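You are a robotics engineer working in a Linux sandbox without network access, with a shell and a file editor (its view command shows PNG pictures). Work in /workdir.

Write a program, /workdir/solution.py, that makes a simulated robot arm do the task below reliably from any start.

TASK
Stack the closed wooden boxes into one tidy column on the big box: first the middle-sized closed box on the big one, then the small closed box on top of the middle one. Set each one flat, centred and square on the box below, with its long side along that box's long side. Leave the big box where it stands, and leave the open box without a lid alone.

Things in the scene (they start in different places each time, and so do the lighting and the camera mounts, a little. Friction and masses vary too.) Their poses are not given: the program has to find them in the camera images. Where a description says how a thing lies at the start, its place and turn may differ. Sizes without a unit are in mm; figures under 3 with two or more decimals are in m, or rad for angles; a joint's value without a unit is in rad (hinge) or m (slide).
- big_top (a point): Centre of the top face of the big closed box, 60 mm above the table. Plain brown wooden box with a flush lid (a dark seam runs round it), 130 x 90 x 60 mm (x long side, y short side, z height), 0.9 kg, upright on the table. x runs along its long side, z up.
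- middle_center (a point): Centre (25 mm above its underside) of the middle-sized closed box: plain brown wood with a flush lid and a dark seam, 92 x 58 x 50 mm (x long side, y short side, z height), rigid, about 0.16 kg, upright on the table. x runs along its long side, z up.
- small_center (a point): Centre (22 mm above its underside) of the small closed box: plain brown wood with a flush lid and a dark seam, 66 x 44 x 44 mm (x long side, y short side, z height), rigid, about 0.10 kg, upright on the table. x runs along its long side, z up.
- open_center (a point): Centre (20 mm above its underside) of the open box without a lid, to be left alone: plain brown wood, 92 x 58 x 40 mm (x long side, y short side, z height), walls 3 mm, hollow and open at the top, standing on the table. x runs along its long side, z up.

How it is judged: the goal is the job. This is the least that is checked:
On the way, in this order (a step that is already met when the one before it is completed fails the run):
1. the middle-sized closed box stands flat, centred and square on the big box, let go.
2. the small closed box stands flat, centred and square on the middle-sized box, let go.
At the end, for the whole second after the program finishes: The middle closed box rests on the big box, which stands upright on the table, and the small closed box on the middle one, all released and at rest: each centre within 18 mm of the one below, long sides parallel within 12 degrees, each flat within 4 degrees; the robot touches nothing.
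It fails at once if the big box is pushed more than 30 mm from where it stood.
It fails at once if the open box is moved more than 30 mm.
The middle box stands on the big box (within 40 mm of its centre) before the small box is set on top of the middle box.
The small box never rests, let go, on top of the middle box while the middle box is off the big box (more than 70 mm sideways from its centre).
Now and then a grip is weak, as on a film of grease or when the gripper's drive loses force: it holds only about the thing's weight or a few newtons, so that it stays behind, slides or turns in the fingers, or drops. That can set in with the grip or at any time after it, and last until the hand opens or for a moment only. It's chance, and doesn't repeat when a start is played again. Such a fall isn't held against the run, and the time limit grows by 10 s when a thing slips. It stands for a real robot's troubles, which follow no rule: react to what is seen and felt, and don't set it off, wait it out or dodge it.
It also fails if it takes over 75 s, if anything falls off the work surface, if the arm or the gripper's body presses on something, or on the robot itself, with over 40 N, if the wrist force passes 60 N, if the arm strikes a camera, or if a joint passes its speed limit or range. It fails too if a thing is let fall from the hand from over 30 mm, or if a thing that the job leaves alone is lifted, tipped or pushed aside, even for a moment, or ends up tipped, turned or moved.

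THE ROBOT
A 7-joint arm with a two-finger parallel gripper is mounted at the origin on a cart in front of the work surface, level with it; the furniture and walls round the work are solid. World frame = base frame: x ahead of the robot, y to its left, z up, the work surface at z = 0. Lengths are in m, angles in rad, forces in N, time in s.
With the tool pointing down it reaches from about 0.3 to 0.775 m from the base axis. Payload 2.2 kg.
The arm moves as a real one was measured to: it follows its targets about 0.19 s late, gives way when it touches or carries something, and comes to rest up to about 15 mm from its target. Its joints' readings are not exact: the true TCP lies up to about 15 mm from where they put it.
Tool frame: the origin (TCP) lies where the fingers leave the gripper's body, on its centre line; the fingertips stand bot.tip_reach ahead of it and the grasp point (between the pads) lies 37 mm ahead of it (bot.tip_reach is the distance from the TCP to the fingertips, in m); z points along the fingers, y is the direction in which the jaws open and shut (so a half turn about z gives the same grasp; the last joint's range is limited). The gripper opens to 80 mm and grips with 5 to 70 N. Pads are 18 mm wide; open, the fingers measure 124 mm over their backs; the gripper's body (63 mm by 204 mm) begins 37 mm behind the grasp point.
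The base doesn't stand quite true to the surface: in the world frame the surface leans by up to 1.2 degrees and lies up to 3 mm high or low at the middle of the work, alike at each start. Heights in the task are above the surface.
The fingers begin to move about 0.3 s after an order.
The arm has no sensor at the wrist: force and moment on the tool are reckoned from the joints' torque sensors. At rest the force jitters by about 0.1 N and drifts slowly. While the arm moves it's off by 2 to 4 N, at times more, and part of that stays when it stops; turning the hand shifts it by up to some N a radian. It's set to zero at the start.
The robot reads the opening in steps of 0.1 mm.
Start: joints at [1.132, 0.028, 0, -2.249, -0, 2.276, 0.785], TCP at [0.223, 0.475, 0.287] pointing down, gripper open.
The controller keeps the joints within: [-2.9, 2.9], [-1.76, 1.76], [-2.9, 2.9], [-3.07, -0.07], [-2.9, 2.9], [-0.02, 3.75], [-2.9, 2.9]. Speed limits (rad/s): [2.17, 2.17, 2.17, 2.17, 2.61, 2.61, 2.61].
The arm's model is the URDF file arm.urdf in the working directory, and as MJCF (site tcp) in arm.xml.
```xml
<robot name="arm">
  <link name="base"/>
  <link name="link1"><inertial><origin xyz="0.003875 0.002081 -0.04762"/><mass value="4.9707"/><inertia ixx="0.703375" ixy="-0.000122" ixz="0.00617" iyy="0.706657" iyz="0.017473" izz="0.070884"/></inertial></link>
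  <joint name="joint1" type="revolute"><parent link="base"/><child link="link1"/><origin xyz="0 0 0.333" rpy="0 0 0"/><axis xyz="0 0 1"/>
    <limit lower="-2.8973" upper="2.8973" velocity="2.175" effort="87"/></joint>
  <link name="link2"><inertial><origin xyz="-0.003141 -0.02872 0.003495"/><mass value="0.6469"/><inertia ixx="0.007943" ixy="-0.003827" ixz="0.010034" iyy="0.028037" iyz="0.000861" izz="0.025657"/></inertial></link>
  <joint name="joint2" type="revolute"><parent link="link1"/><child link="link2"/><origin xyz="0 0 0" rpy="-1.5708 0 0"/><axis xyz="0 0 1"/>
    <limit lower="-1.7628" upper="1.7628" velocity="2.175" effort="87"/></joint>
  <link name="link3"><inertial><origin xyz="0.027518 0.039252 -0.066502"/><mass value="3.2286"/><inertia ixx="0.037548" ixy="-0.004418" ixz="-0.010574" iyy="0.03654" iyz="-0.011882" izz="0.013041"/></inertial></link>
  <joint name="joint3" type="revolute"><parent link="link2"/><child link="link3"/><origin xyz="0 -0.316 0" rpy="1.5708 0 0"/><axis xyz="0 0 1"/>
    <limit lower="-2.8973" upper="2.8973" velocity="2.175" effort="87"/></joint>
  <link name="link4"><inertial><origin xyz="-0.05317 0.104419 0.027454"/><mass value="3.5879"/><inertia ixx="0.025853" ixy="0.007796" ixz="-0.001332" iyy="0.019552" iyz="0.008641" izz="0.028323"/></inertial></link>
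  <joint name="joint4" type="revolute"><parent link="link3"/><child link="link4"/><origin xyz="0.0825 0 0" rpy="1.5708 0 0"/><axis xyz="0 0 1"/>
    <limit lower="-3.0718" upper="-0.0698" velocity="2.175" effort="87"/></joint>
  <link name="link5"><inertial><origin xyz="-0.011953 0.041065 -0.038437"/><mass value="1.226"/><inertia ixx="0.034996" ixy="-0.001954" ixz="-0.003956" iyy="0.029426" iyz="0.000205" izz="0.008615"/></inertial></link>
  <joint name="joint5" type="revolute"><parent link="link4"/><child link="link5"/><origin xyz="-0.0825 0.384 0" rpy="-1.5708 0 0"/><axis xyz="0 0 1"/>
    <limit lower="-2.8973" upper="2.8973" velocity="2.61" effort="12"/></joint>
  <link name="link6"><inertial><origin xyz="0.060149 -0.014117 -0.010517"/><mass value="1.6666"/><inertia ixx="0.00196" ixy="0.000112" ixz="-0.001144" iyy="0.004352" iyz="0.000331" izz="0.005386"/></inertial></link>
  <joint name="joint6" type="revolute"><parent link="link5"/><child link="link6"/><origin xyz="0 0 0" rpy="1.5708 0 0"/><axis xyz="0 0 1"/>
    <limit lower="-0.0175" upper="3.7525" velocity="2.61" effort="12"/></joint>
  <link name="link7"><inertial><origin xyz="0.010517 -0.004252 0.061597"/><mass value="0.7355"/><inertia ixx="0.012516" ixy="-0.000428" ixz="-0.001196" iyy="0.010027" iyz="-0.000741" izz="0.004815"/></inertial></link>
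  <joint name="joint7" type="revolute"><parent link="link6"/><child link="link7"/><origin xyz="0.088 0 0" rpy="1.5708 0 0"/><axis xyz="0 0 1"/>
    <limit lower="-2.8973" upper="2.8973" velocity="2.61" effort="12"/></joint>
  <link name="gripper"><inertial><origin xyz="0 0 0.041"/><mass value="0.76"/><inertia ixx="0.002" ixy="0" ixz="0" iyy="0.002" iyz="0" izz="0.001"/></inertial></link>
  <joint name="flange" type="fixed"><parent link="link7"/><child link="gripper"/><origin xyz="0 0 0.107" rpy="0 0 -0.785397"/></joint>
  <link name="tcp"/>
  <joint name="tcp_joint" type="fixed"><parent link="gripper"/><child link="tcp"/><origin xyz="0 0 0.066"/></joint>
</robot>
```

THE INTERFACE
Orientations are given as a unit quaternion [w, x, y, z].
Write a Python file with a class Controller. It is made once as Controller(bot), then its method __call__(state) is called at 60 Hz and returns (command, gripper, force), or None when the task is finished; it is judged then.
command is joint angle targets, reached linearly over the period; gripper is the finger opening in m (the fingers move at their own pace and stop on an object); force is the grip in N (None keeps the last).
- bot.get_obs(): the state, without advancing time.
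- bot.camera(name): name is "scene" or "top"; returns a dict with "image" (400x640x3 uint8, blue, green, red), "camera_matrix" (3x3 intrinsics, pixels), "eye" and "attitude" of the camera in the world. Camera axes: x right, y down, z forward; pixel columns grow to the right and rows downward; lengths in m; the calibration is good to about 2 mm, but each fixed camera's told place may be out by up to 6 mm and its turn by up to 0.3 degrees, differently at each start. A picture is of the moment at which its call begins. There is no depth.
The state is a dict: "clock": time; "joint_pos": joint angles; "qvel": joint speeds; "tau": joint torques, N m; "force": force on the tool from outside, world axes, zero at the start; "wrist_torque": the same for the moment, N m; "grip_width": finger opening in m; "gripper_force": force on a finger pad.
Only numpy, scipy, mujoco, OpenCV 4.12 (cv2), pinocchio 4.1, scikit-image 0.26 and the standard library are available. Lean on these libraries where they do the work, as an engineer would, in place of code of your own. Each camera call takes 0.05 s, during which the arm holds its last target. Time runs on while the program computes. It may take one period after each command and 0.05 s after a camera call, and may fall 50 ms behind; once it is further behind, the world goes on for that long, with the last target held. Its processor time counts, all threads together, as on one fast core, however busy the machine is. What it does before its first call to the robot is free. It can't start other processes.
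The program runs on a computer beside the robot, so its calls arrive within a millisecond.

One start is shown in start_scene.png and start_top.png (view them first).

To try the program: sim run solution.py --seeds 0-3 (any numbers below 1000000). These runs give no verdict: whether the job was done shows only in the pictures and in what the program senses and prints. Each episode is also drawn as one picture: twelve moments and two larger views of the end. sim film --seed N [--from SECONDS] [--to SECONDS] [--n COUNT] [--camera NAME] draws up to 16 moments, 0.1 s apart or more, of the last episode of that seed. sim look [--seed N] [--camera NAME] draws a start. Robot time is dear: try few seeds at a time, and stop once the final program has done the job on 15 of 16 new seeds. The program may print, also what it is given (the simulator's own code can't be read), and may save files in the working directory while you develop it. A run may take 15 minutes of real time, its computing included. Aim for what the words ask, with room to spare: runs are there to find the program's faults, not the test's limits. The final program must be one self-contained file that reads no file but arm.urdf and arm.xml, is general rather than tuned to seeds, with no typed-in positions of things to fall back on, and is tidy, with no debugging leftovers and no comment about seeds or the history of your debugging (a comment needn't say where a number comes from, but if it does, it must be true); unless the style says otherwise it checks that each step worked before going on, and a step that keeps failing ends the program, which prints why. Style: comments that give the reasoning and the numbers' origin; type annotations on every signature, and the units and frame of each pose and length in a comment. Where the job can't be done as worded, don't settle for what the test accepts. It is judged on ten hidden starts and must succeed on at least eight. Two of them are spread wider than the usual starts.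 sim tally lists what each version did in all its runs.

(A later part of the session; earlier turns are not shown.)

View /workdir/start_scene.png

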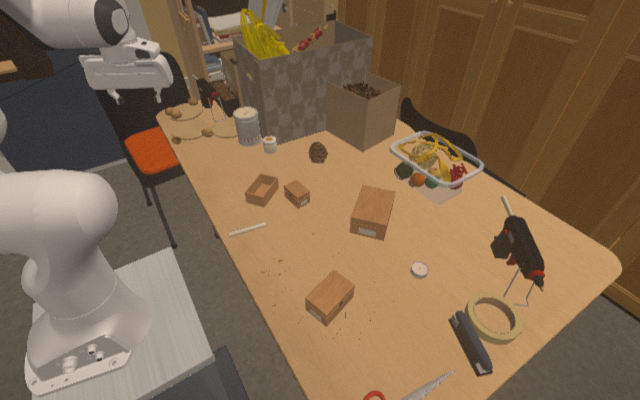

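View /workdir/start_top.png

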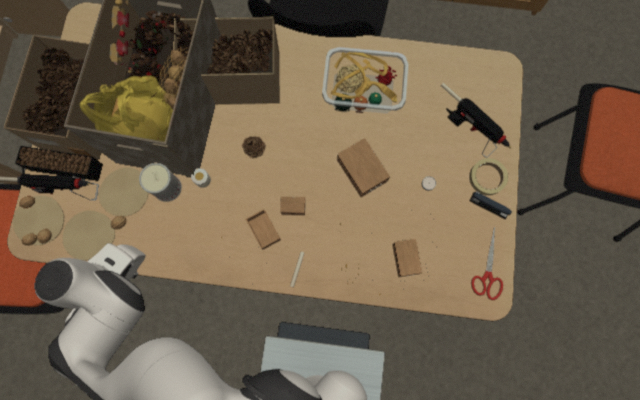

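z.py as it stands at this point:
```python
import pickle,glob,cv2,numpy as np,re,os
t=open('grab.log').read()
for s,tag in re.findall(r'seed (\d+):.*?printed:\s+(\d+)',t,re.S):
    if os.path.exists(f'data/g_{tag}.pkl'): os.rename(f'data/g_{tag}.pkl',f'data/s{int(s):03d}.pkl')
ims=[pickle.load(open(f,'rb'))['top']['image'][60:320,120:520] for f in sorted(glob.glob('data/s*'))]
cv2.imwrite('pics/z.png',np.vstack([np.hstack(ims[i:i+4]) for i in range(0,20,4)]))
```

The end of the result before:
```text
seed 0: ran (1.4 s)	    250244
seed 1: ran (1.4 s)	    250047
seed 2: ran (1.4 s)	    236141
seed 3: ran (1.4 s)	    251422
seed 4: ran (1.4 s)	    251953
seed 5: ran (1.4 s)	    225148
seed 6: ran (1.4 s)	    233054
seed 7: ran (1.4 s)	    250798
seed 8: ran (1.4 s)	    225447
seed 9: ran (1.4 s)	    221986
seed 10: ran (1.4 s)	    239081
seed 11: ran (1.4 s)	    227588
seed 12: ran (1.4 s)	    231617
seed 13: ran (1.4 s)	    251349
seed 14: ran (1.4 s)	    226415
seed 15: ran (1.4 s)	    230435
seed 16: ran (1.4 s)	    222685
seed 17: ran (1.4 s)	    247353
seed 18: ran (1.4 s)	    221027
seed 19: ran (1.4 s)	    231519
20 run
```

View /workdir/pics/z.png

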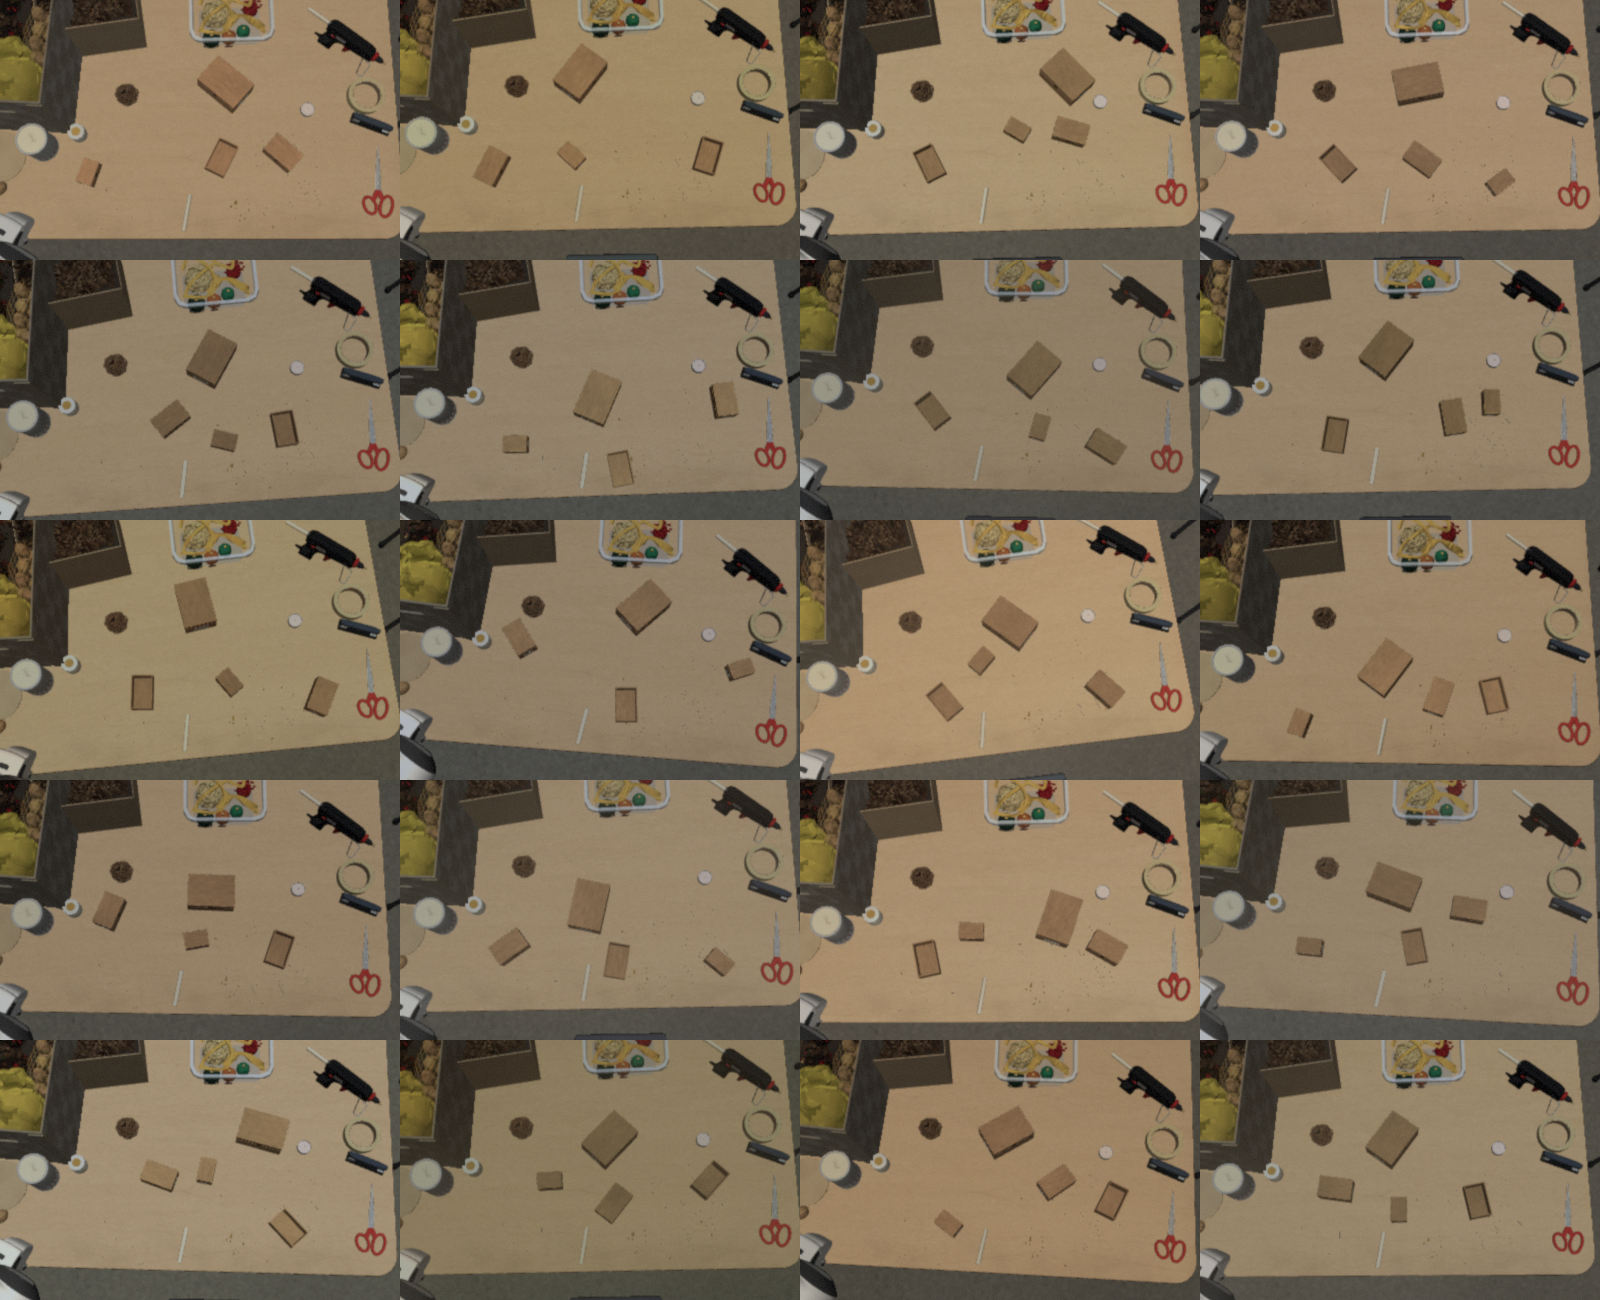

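```bash
cd /workdir; cat > exp1.py <<'E'
import numpy as np, pickle, mujoco
from scipy.spatial.transform import Rotation as Rot
class Controller:
    def __init__(s,bot):
        s.bot=bot; s.m=mujoco.MjModel.from_xml_path('arm.xml'); s.d=mujoco.MjData(s.m); s.g=s.run(); s.log=[]; s.shots=[]; s.w=0.08
    def fk(s,q):
        s.d.qpos[:]=q; mujoco.mj_kinematics(s.m,s.d); mujoco.mj_comPos(s.m,s.d)
        return s.d.site_xpos[0].copy(), s.d.site_xmat[0].reshape(3,3).copy()
    def ik(s,p,yaw,q):
        R=Rot.from_euler('z',yaw).as_matrix()@np.diag([1,-1,-1]); q=q.copy()
        for i in range(4):
            a,B=s.fk(q); J=np.zeros((6,7)); mujoco.mj_jacSite(s.m,s.d,J[:3],J[3:],0)
            e=np.r_[p-a,Rot.from_matrix(R@B.T).as_rotvec()]; k=[0,1,3,4,5,6]
            q[k]+=np.linalg.solve(J[:,k],e)
        return q
    def move(s,p,yaw,T,hold=0.7):
        p=np.array(p); n=int(T*60)
        for i in range(1,n+1):
            u=i/n; u=u**3*(10-15*u+6*u*u)
            s.q=s.ik(s.p+(p-s.p)*u,s.yaw+(yaw-s.yaw)*u,s.q); yield
        s.p,s.yaw=p,yaw
        for i in range(int(hold*60)): yield
    def shot(s):
        s.shots.append((s.st,{n:s.bot.camera(n) for n in('scene','top')}))
    def run(s):
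        s.q=s.st['joint_pos'].copy(); s.p,R=s.fk(s.q); s.yaw=np.arctan2(R[1,0],R[0,0]); print(s.p,s.yaw)
        s.shot(); s.shot()
        yield from s.move([0.42,0.25,0.25],0.5,1.5,0)
        yield from s.move([0.5,0,0.15],-1.2,2.2); s.shot()
        for y in np.arange(-1.2+0.393,2.0,0.393):
            yield from s.move([0.5,0,0.15],y,0.6); s.shot()
        for p in [(0.42,0.25,0.14),(0.65,0,0.17),(0.42,-0.3,0.14)]:
            yield from s.move(p,0.8,1.8); s.shot()
            yield from s.move(p,-0.8,1.4); s.shot()
        s.w=0.0
        yield from s.move(p,-0.8,1.4); s.shot()
        pickle.dump((s.log,s.shots),open('data/exp1_%06d.pkl'%(s.shots[0][1]['top']['eye'][0]*1e6),'wb'))
    def __call__(s,st):
        s.st=st
        try: next(s.g)
        except StopIteration: return None
        s.log.append((st,s.q.copy(),s.w))
        return s.q,s.w,20.
E
time sim run exp1.py --seeds 0; cat > z.py <<'E'
import pickle,glob,cv2,numpy as np
log,shots=pickle.load(open('data/exp1_250244.pkl','rb'))
a=[cv2.resize(s[1]['scene']['image'][40:280,180:440],None,fx=2,fy=2,interpolation=cv2.INTER_CUBIC) for s in shots[2:]]
b=[cv2.resize(s[1]['top']['image'][100:340,190:450],None,fx=2,fy=2,interpolation=cv2.INTER_CUBIC) for s in shots[2:]]
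cv2.imwrite('pics/z.png',np.vstack([np.hstack([c[i] for i in ii]) for ii in ([0,2,4,6],[9,10,11,14]) for c in (a,b)]))
E
python3 z.py
```

View /workdir/pics/z.png

```text
seed 0: ran (33.8 s)
  peaks (forces smoothed over 0.04 s; joint_speed as a share of its limit): {'wrist_N': 1.25, 'joint_speed': 0.81}
  printed:
    [0.22279534 0.47474453 0.28670406] 1.1319897584429652
seed 0 drawn, picture: /workdir/pics/film_23_0.png
1 run

real	1m19.160s
user	0m0.068s
sys	0m0.037s
```

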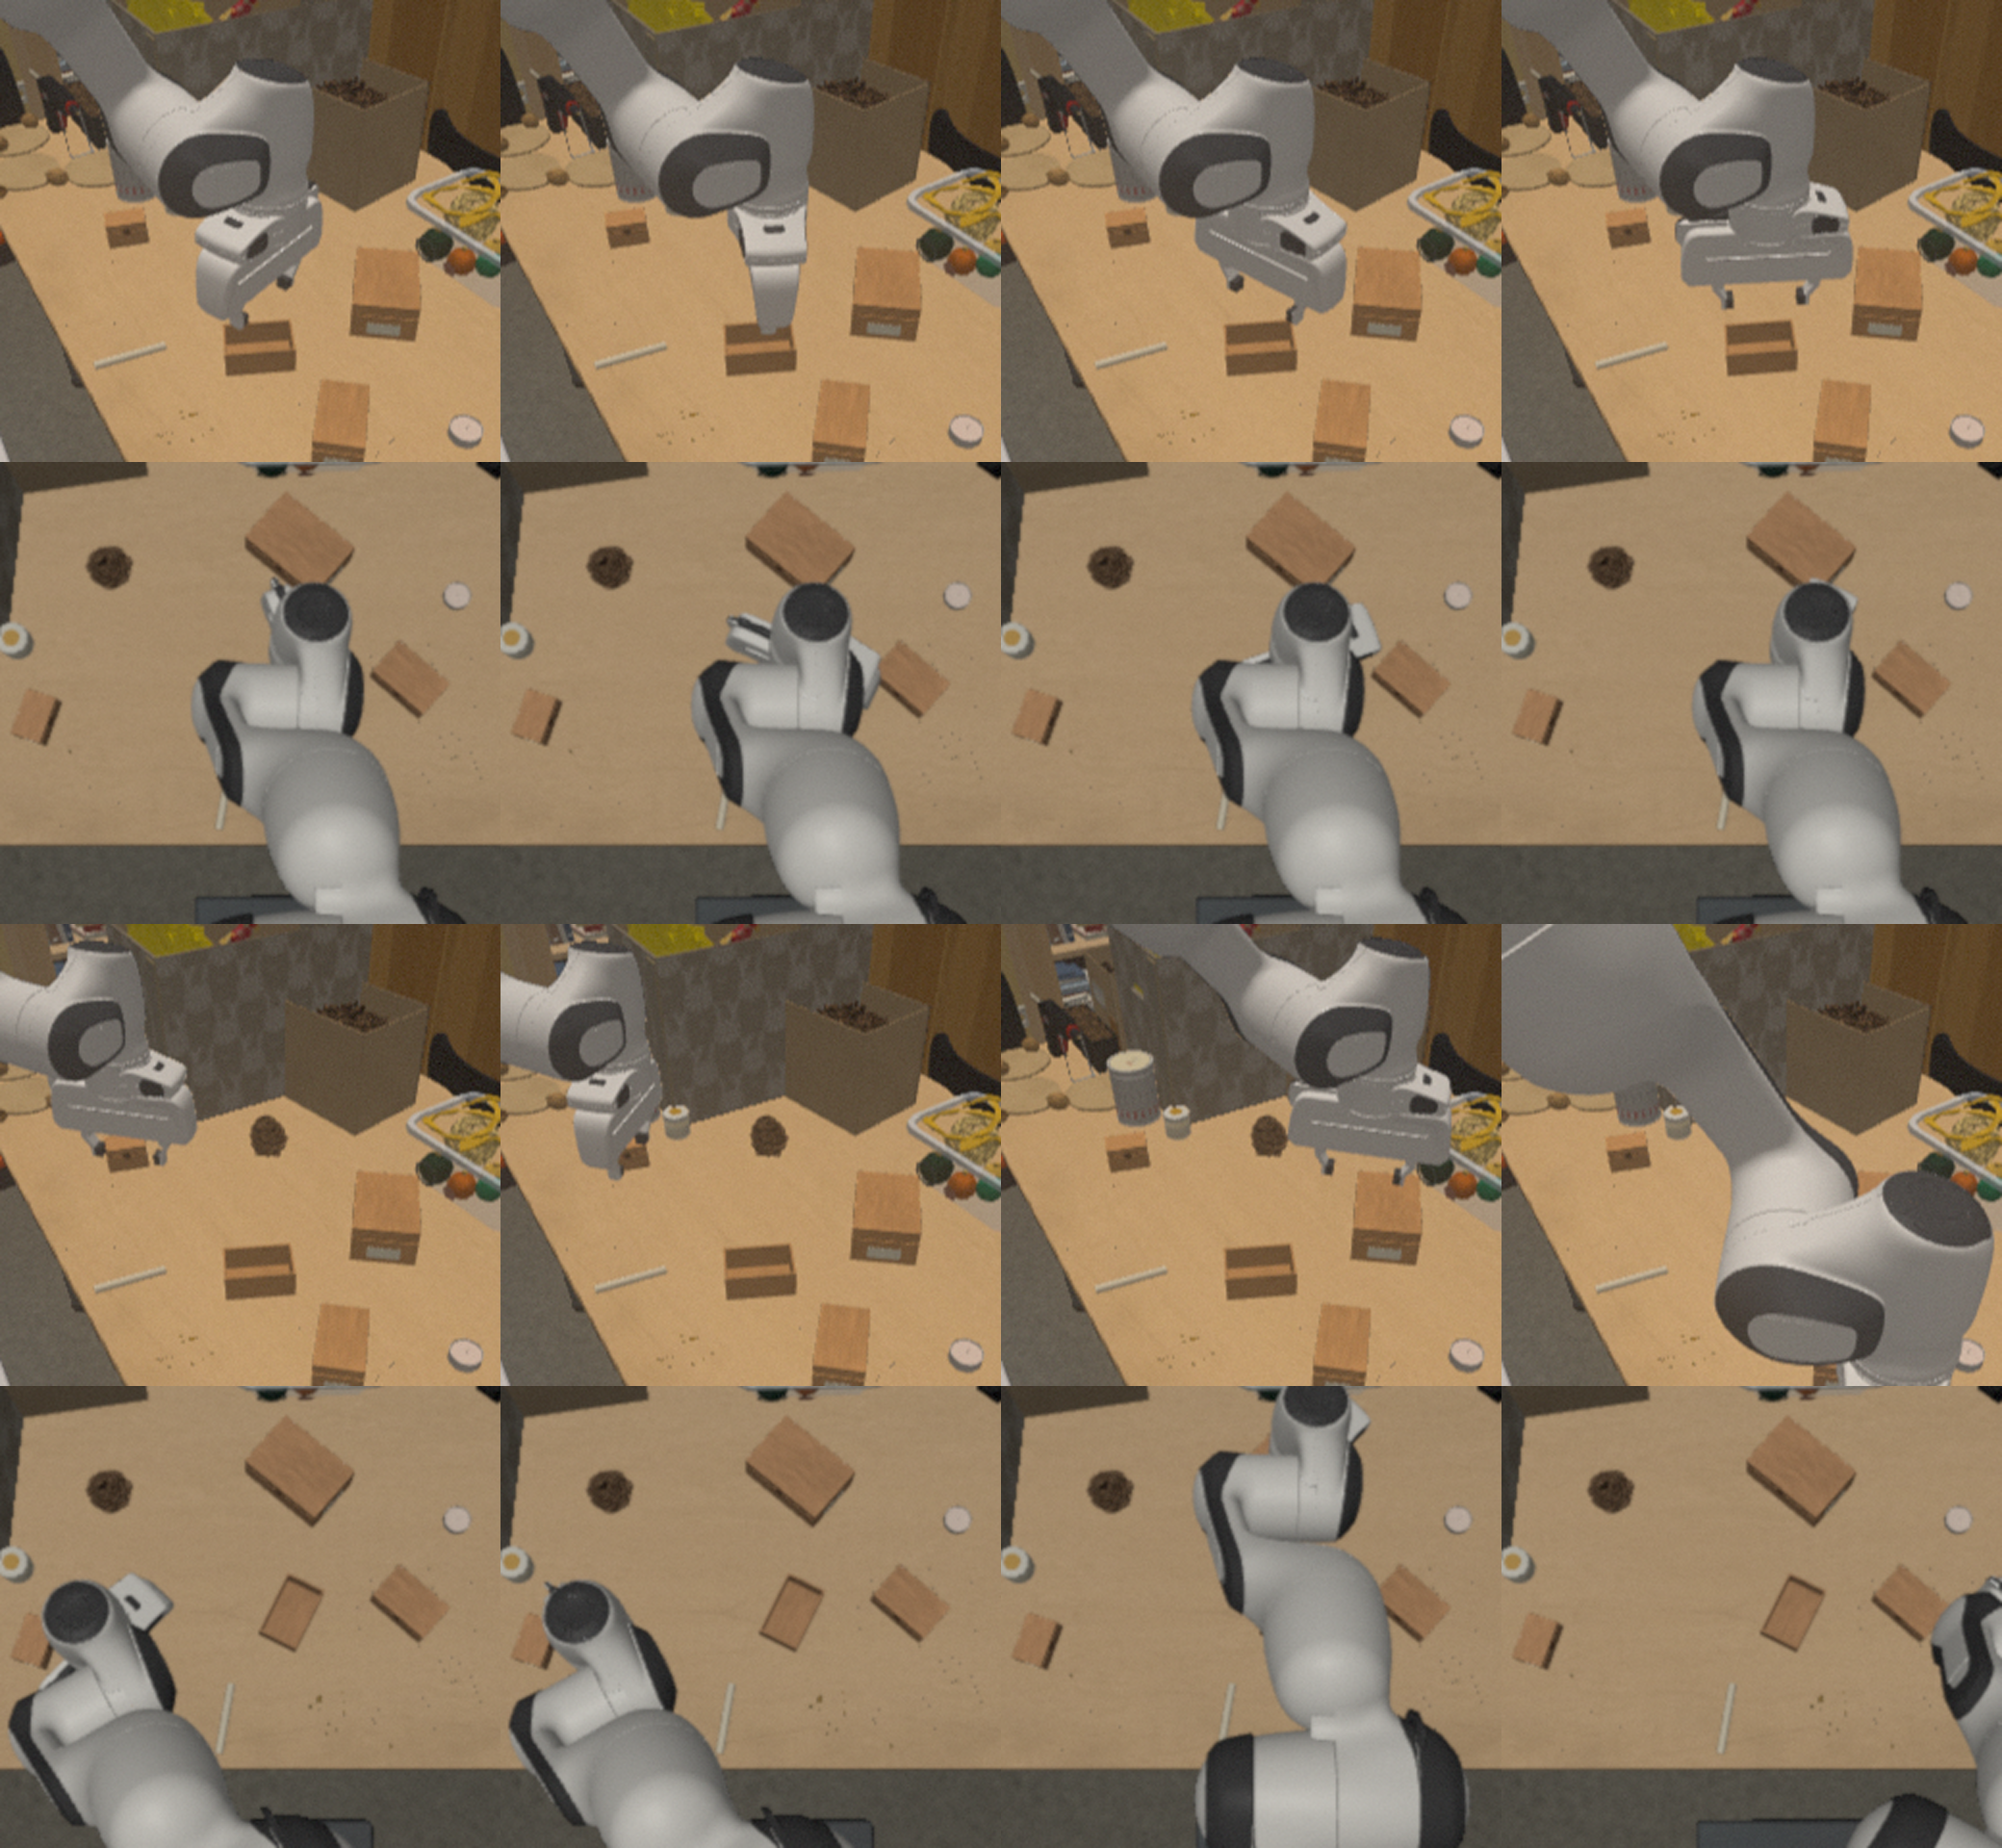

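```bash
cd /workdir; cat > common.py <<'E'
import numpy as np, mujoco, pickle, cv2, glob
from scipy.spatial.transform import Rotation as Rot
np.set_printoptions(precision=2,suppress=True,linewidth=170)
m=mujoco.MjModel.from_xml_path('arm.xml'); d=mujoco.MjData(m)
def fk(q):
    d.qpos[:]=q; mujoco.mj_kinematics(m,d); return d.site_xpos[0].copy(), d.site_xmat[0].reshape(3,3).copy()
def proj(c,P):
    R=Rot.from_quat(c['attitude'],scalar_first=True).as_matrix(); x=(np.atleast_2d(P)-c['eye'])@R@c['camera_matrix'].T; return x[:,:2]/x[:,2:]
def plot(series,fn,W=1800,H=260):
    ims=[]
    for name,t,Y in series:
        im=np.full((H,W,3),255,np.uint8); lo,hi=Y.min(),Y.max()
        for k in range(int(t[0]),int(t[-1])+1):
            x=int((k-t[0])/(t[-1]-t[0])*W); cv2.line(im,(x,0),(x,H),(230,230,230)); cv2.putText(im,str(k),(x,H-3),0,.35,(0,0,0))
        y0=int(H-1-(0-lo)/(hi-lo+1e-9)*(H-1)); cv2.line(im,(0,y0),(W,y0),(180,180,180))
        for y,c in zip(Y.reshape(len(t),-1).T,[(0,0,255),(0,160,0),(255,0,0),(0,160,160),(160,0,160),(160,160,0),(0,0,0)]):
            cv2.polylines(im,[np.c_[(t-t[0])/(t[-1]-t[0])*W,H-1-(y-lo)/(hi-lo+1e-9)*(H-1)].astype(np.int32)],False,c)
        cv2.putText(im,'%s [%.3g, %.3g]'%(name,lo,hi),(5,15),0,.55,(0,0,0)); cv2.line(im,(0,H-1),(W,H-1),(0,0,0)); ims.append(im)
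    cv2.imwrite(fn,np.vstack(ims))
E
cat > z.py <<'E'
from common import *
log,shots=pickle.load(open('data/exp1_250244.pkl','rb'))
t=np.array([l[0]['clock'] for l in log]); Q=np.array([l[0]['joint_pos'] for l in log]); C=np.array([l[1] for l in log])
Cd=np.array([np.interp(t-0.17,t,C[:,j]) for j in range(7)]).T
P=np.array([fk(q)[0] for q in Q]); Pd=np.array([fk(q)[0] for q in Cd])
plot([('p',t,P),('perr',t,(P-Pd)*1e3),('qerr',t,np.clip((Q-Cd)*1e3,-30,30)),('F',t,np.array([l[0]['force'] for l in log])),('M',t,np.array([l[0]['wrist_torque'] for l in log])),('w',t,np.array([[l[0]['grip_width']*1e3,l[0]['gripper_force']] for l in log]))],'pics/p.png')
out=[]
for i in (2,4,6,8,9,11,13,14,16,17):
    st,cs=shots[i]; p,R=fk(st['joint_pos']); row=[]
    w=st['grip_width']/2
    for n,pts in (('scene',[[0,w+.003,.037],[0,-w-.003,.037]]),('scene',[[0,0,-.255]]),('top',[[0,0,-.255]])):
        uv=proj(cs[n],p+np.array(pts)@R.T); c=np.round(uv.mean(0))
        M=np.array([[4,0,160-4*c[0]],[0,4,160-4*c[1]]],float); im=cv2.warpAffine(cs[n]['image'],M,(320,320),flags=cv2.INTER_CUBIC)
        for u in uv: cv2.drawMarker(im,tuple(np.round((u-c)*4+160).astype(int)),(0,255,0),0,8)
        row.append(im)
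    out.append(np.vstack(row))
cv2.imwrite('pics/z.png',np.vstack([np.hstack(out[:5]),np.hstack(out[5:])]))
E
python3 z.py
```

View /workdir/pics/z.png

View /workdir/pics/p.png

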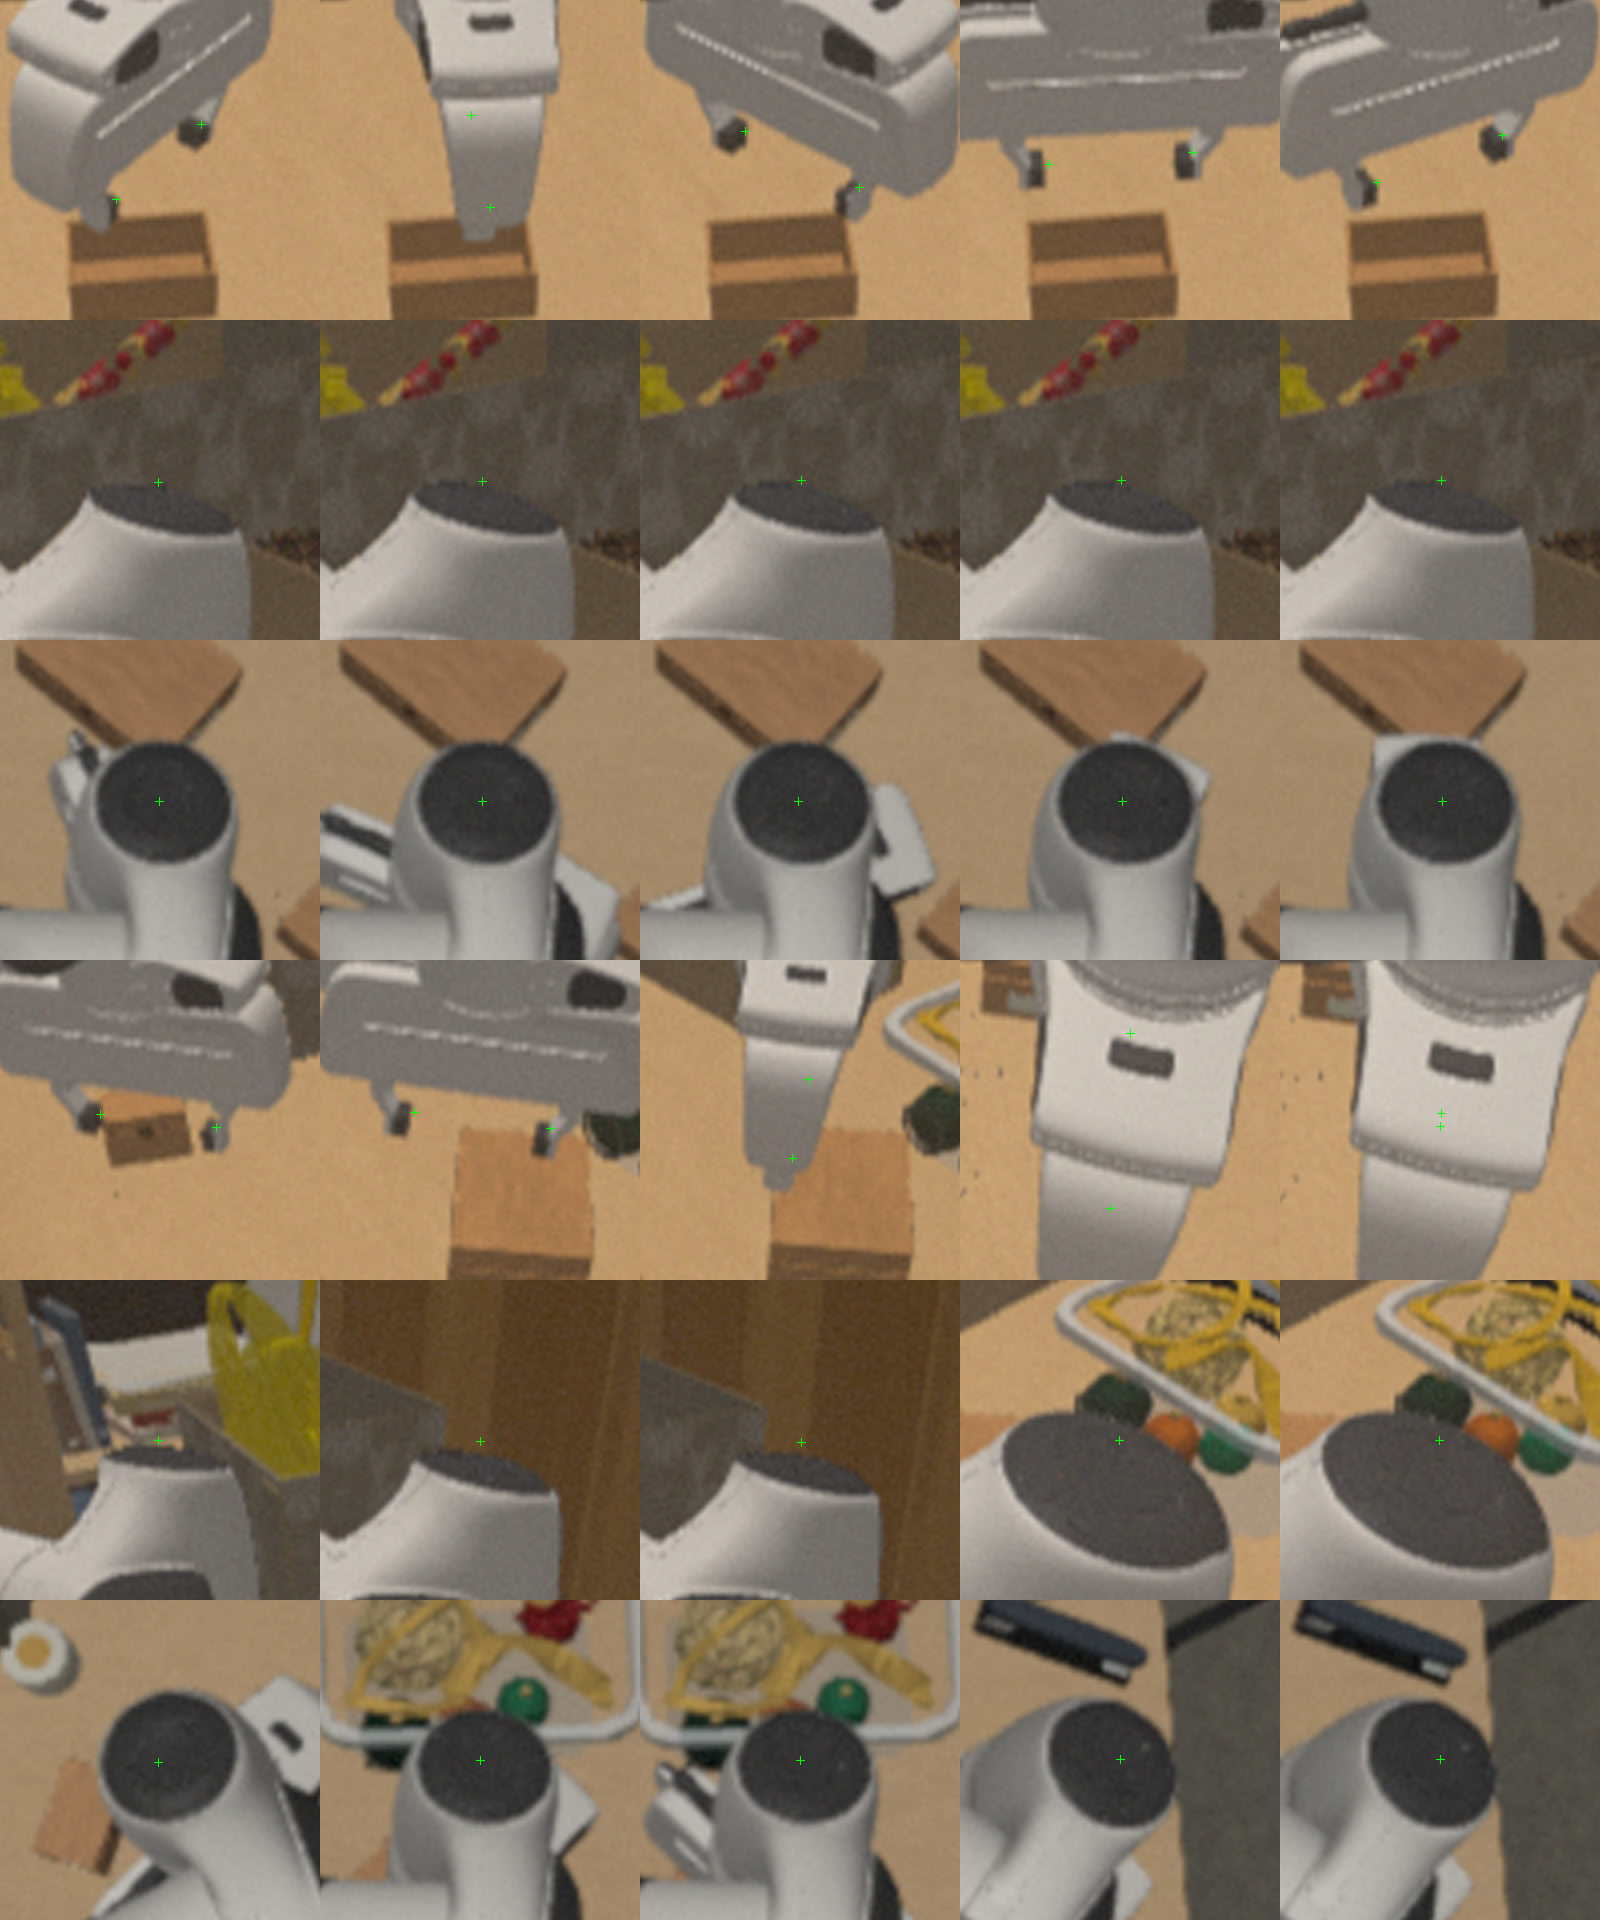

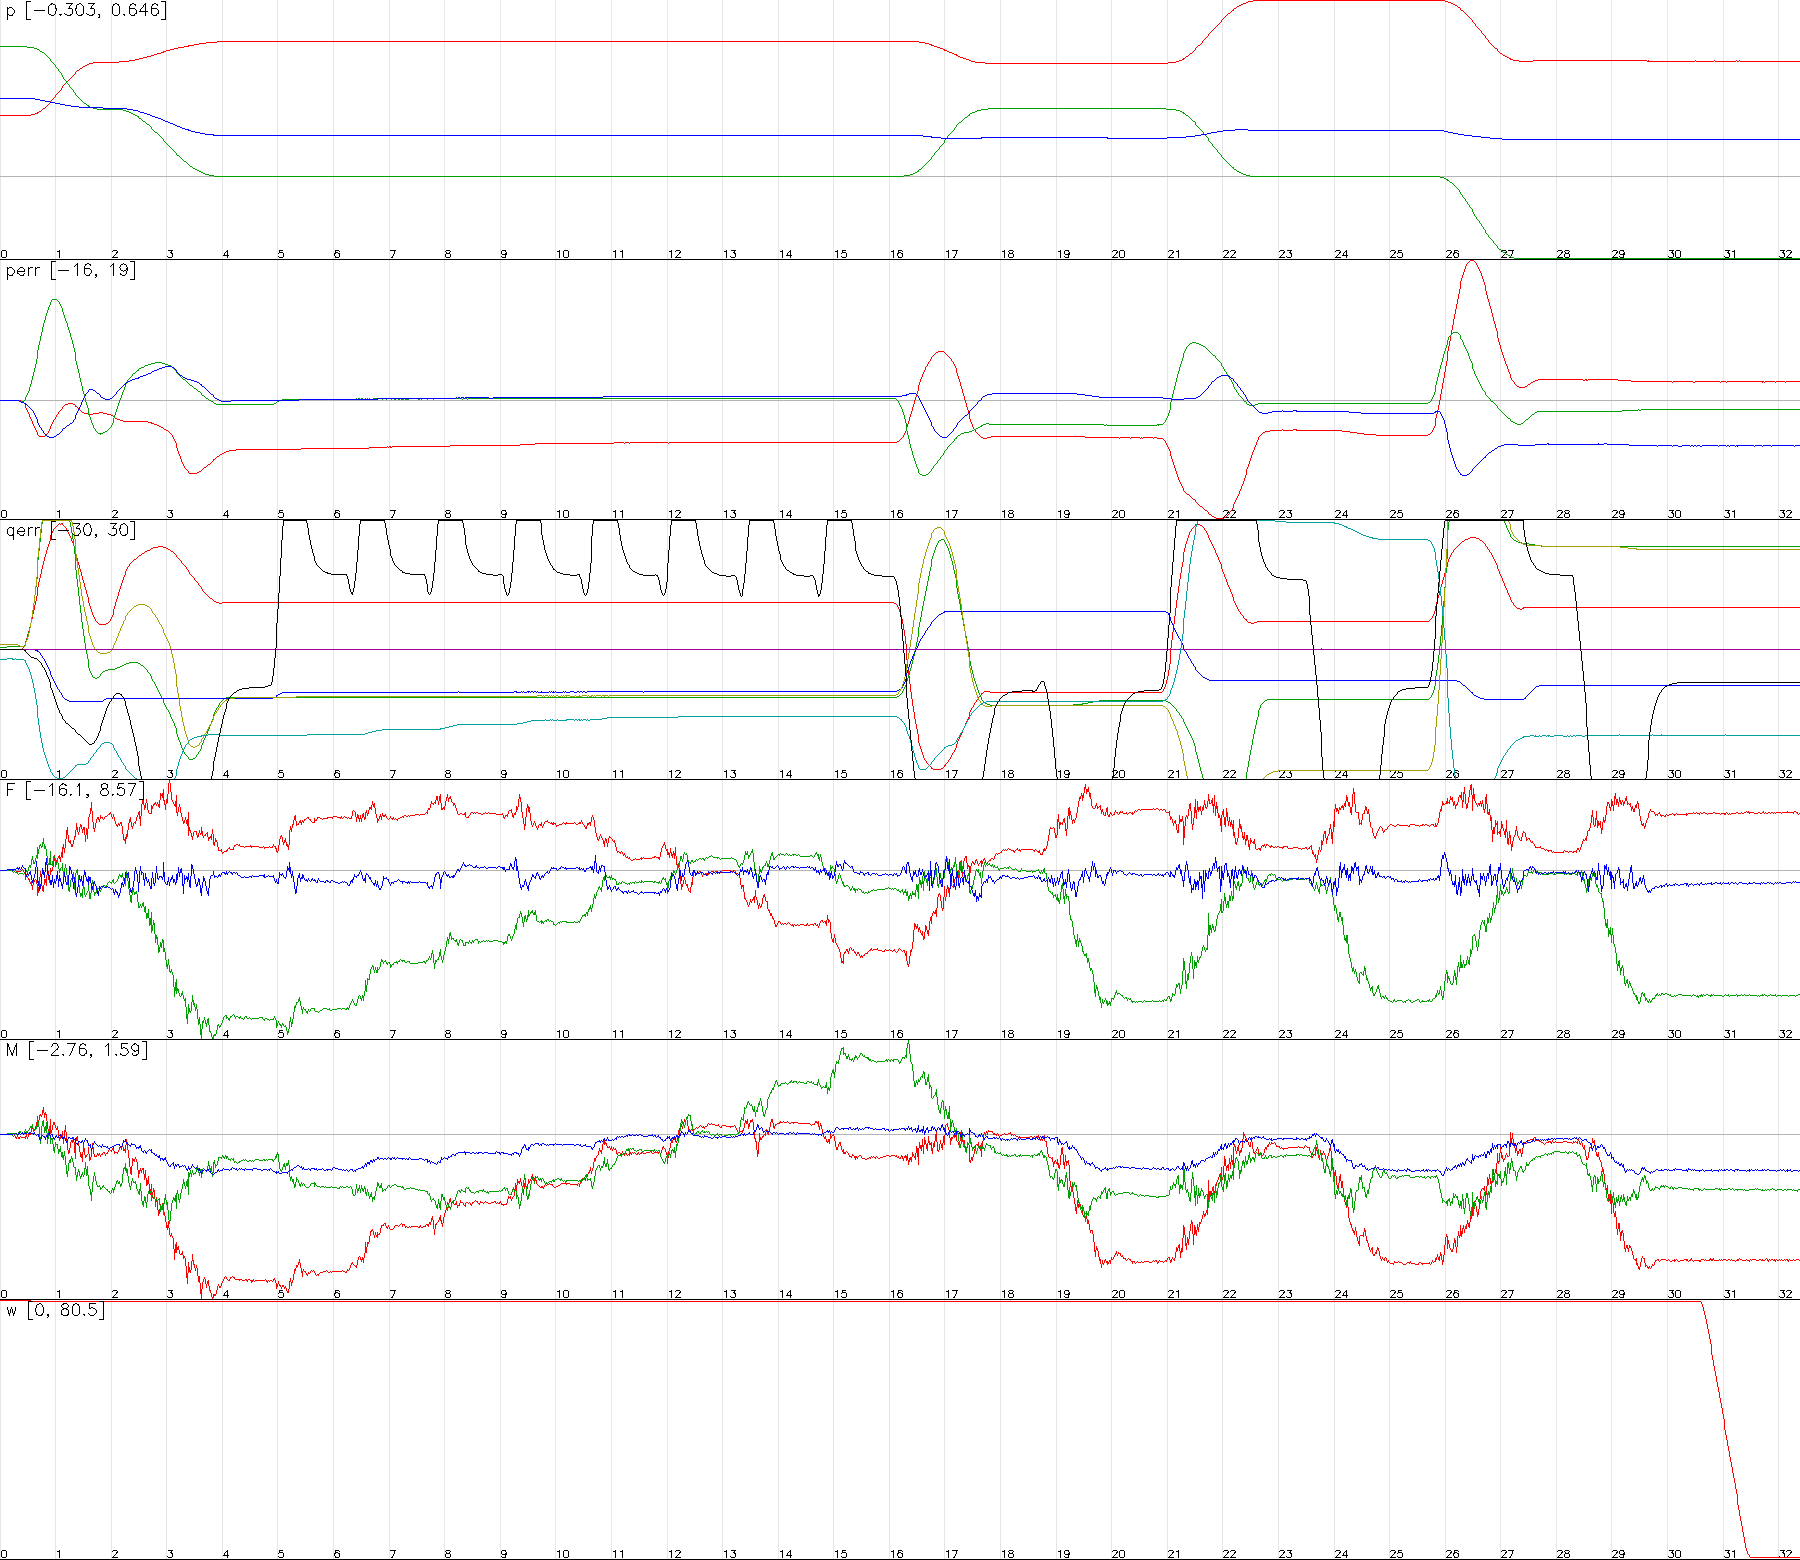

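```bash
cd /workdir; cat > z.py <<'E'
from common import *
ims=[cv2.resize(pickle.load(open(f,'rb'))['scene']['image'][130:370,200:460],None,fx=1.5,fy=1.5,interpolation=cv2.INTER_CUBIC) for f in sorted(glob.glob('data/s*'))]
cv2.imwrite('pics/z.png',np.vstack([np.hstack(ims[i:i+5]) for i in range(0,20,5)]))
E
python3 z.py
```

View /workdir/pics/z.png

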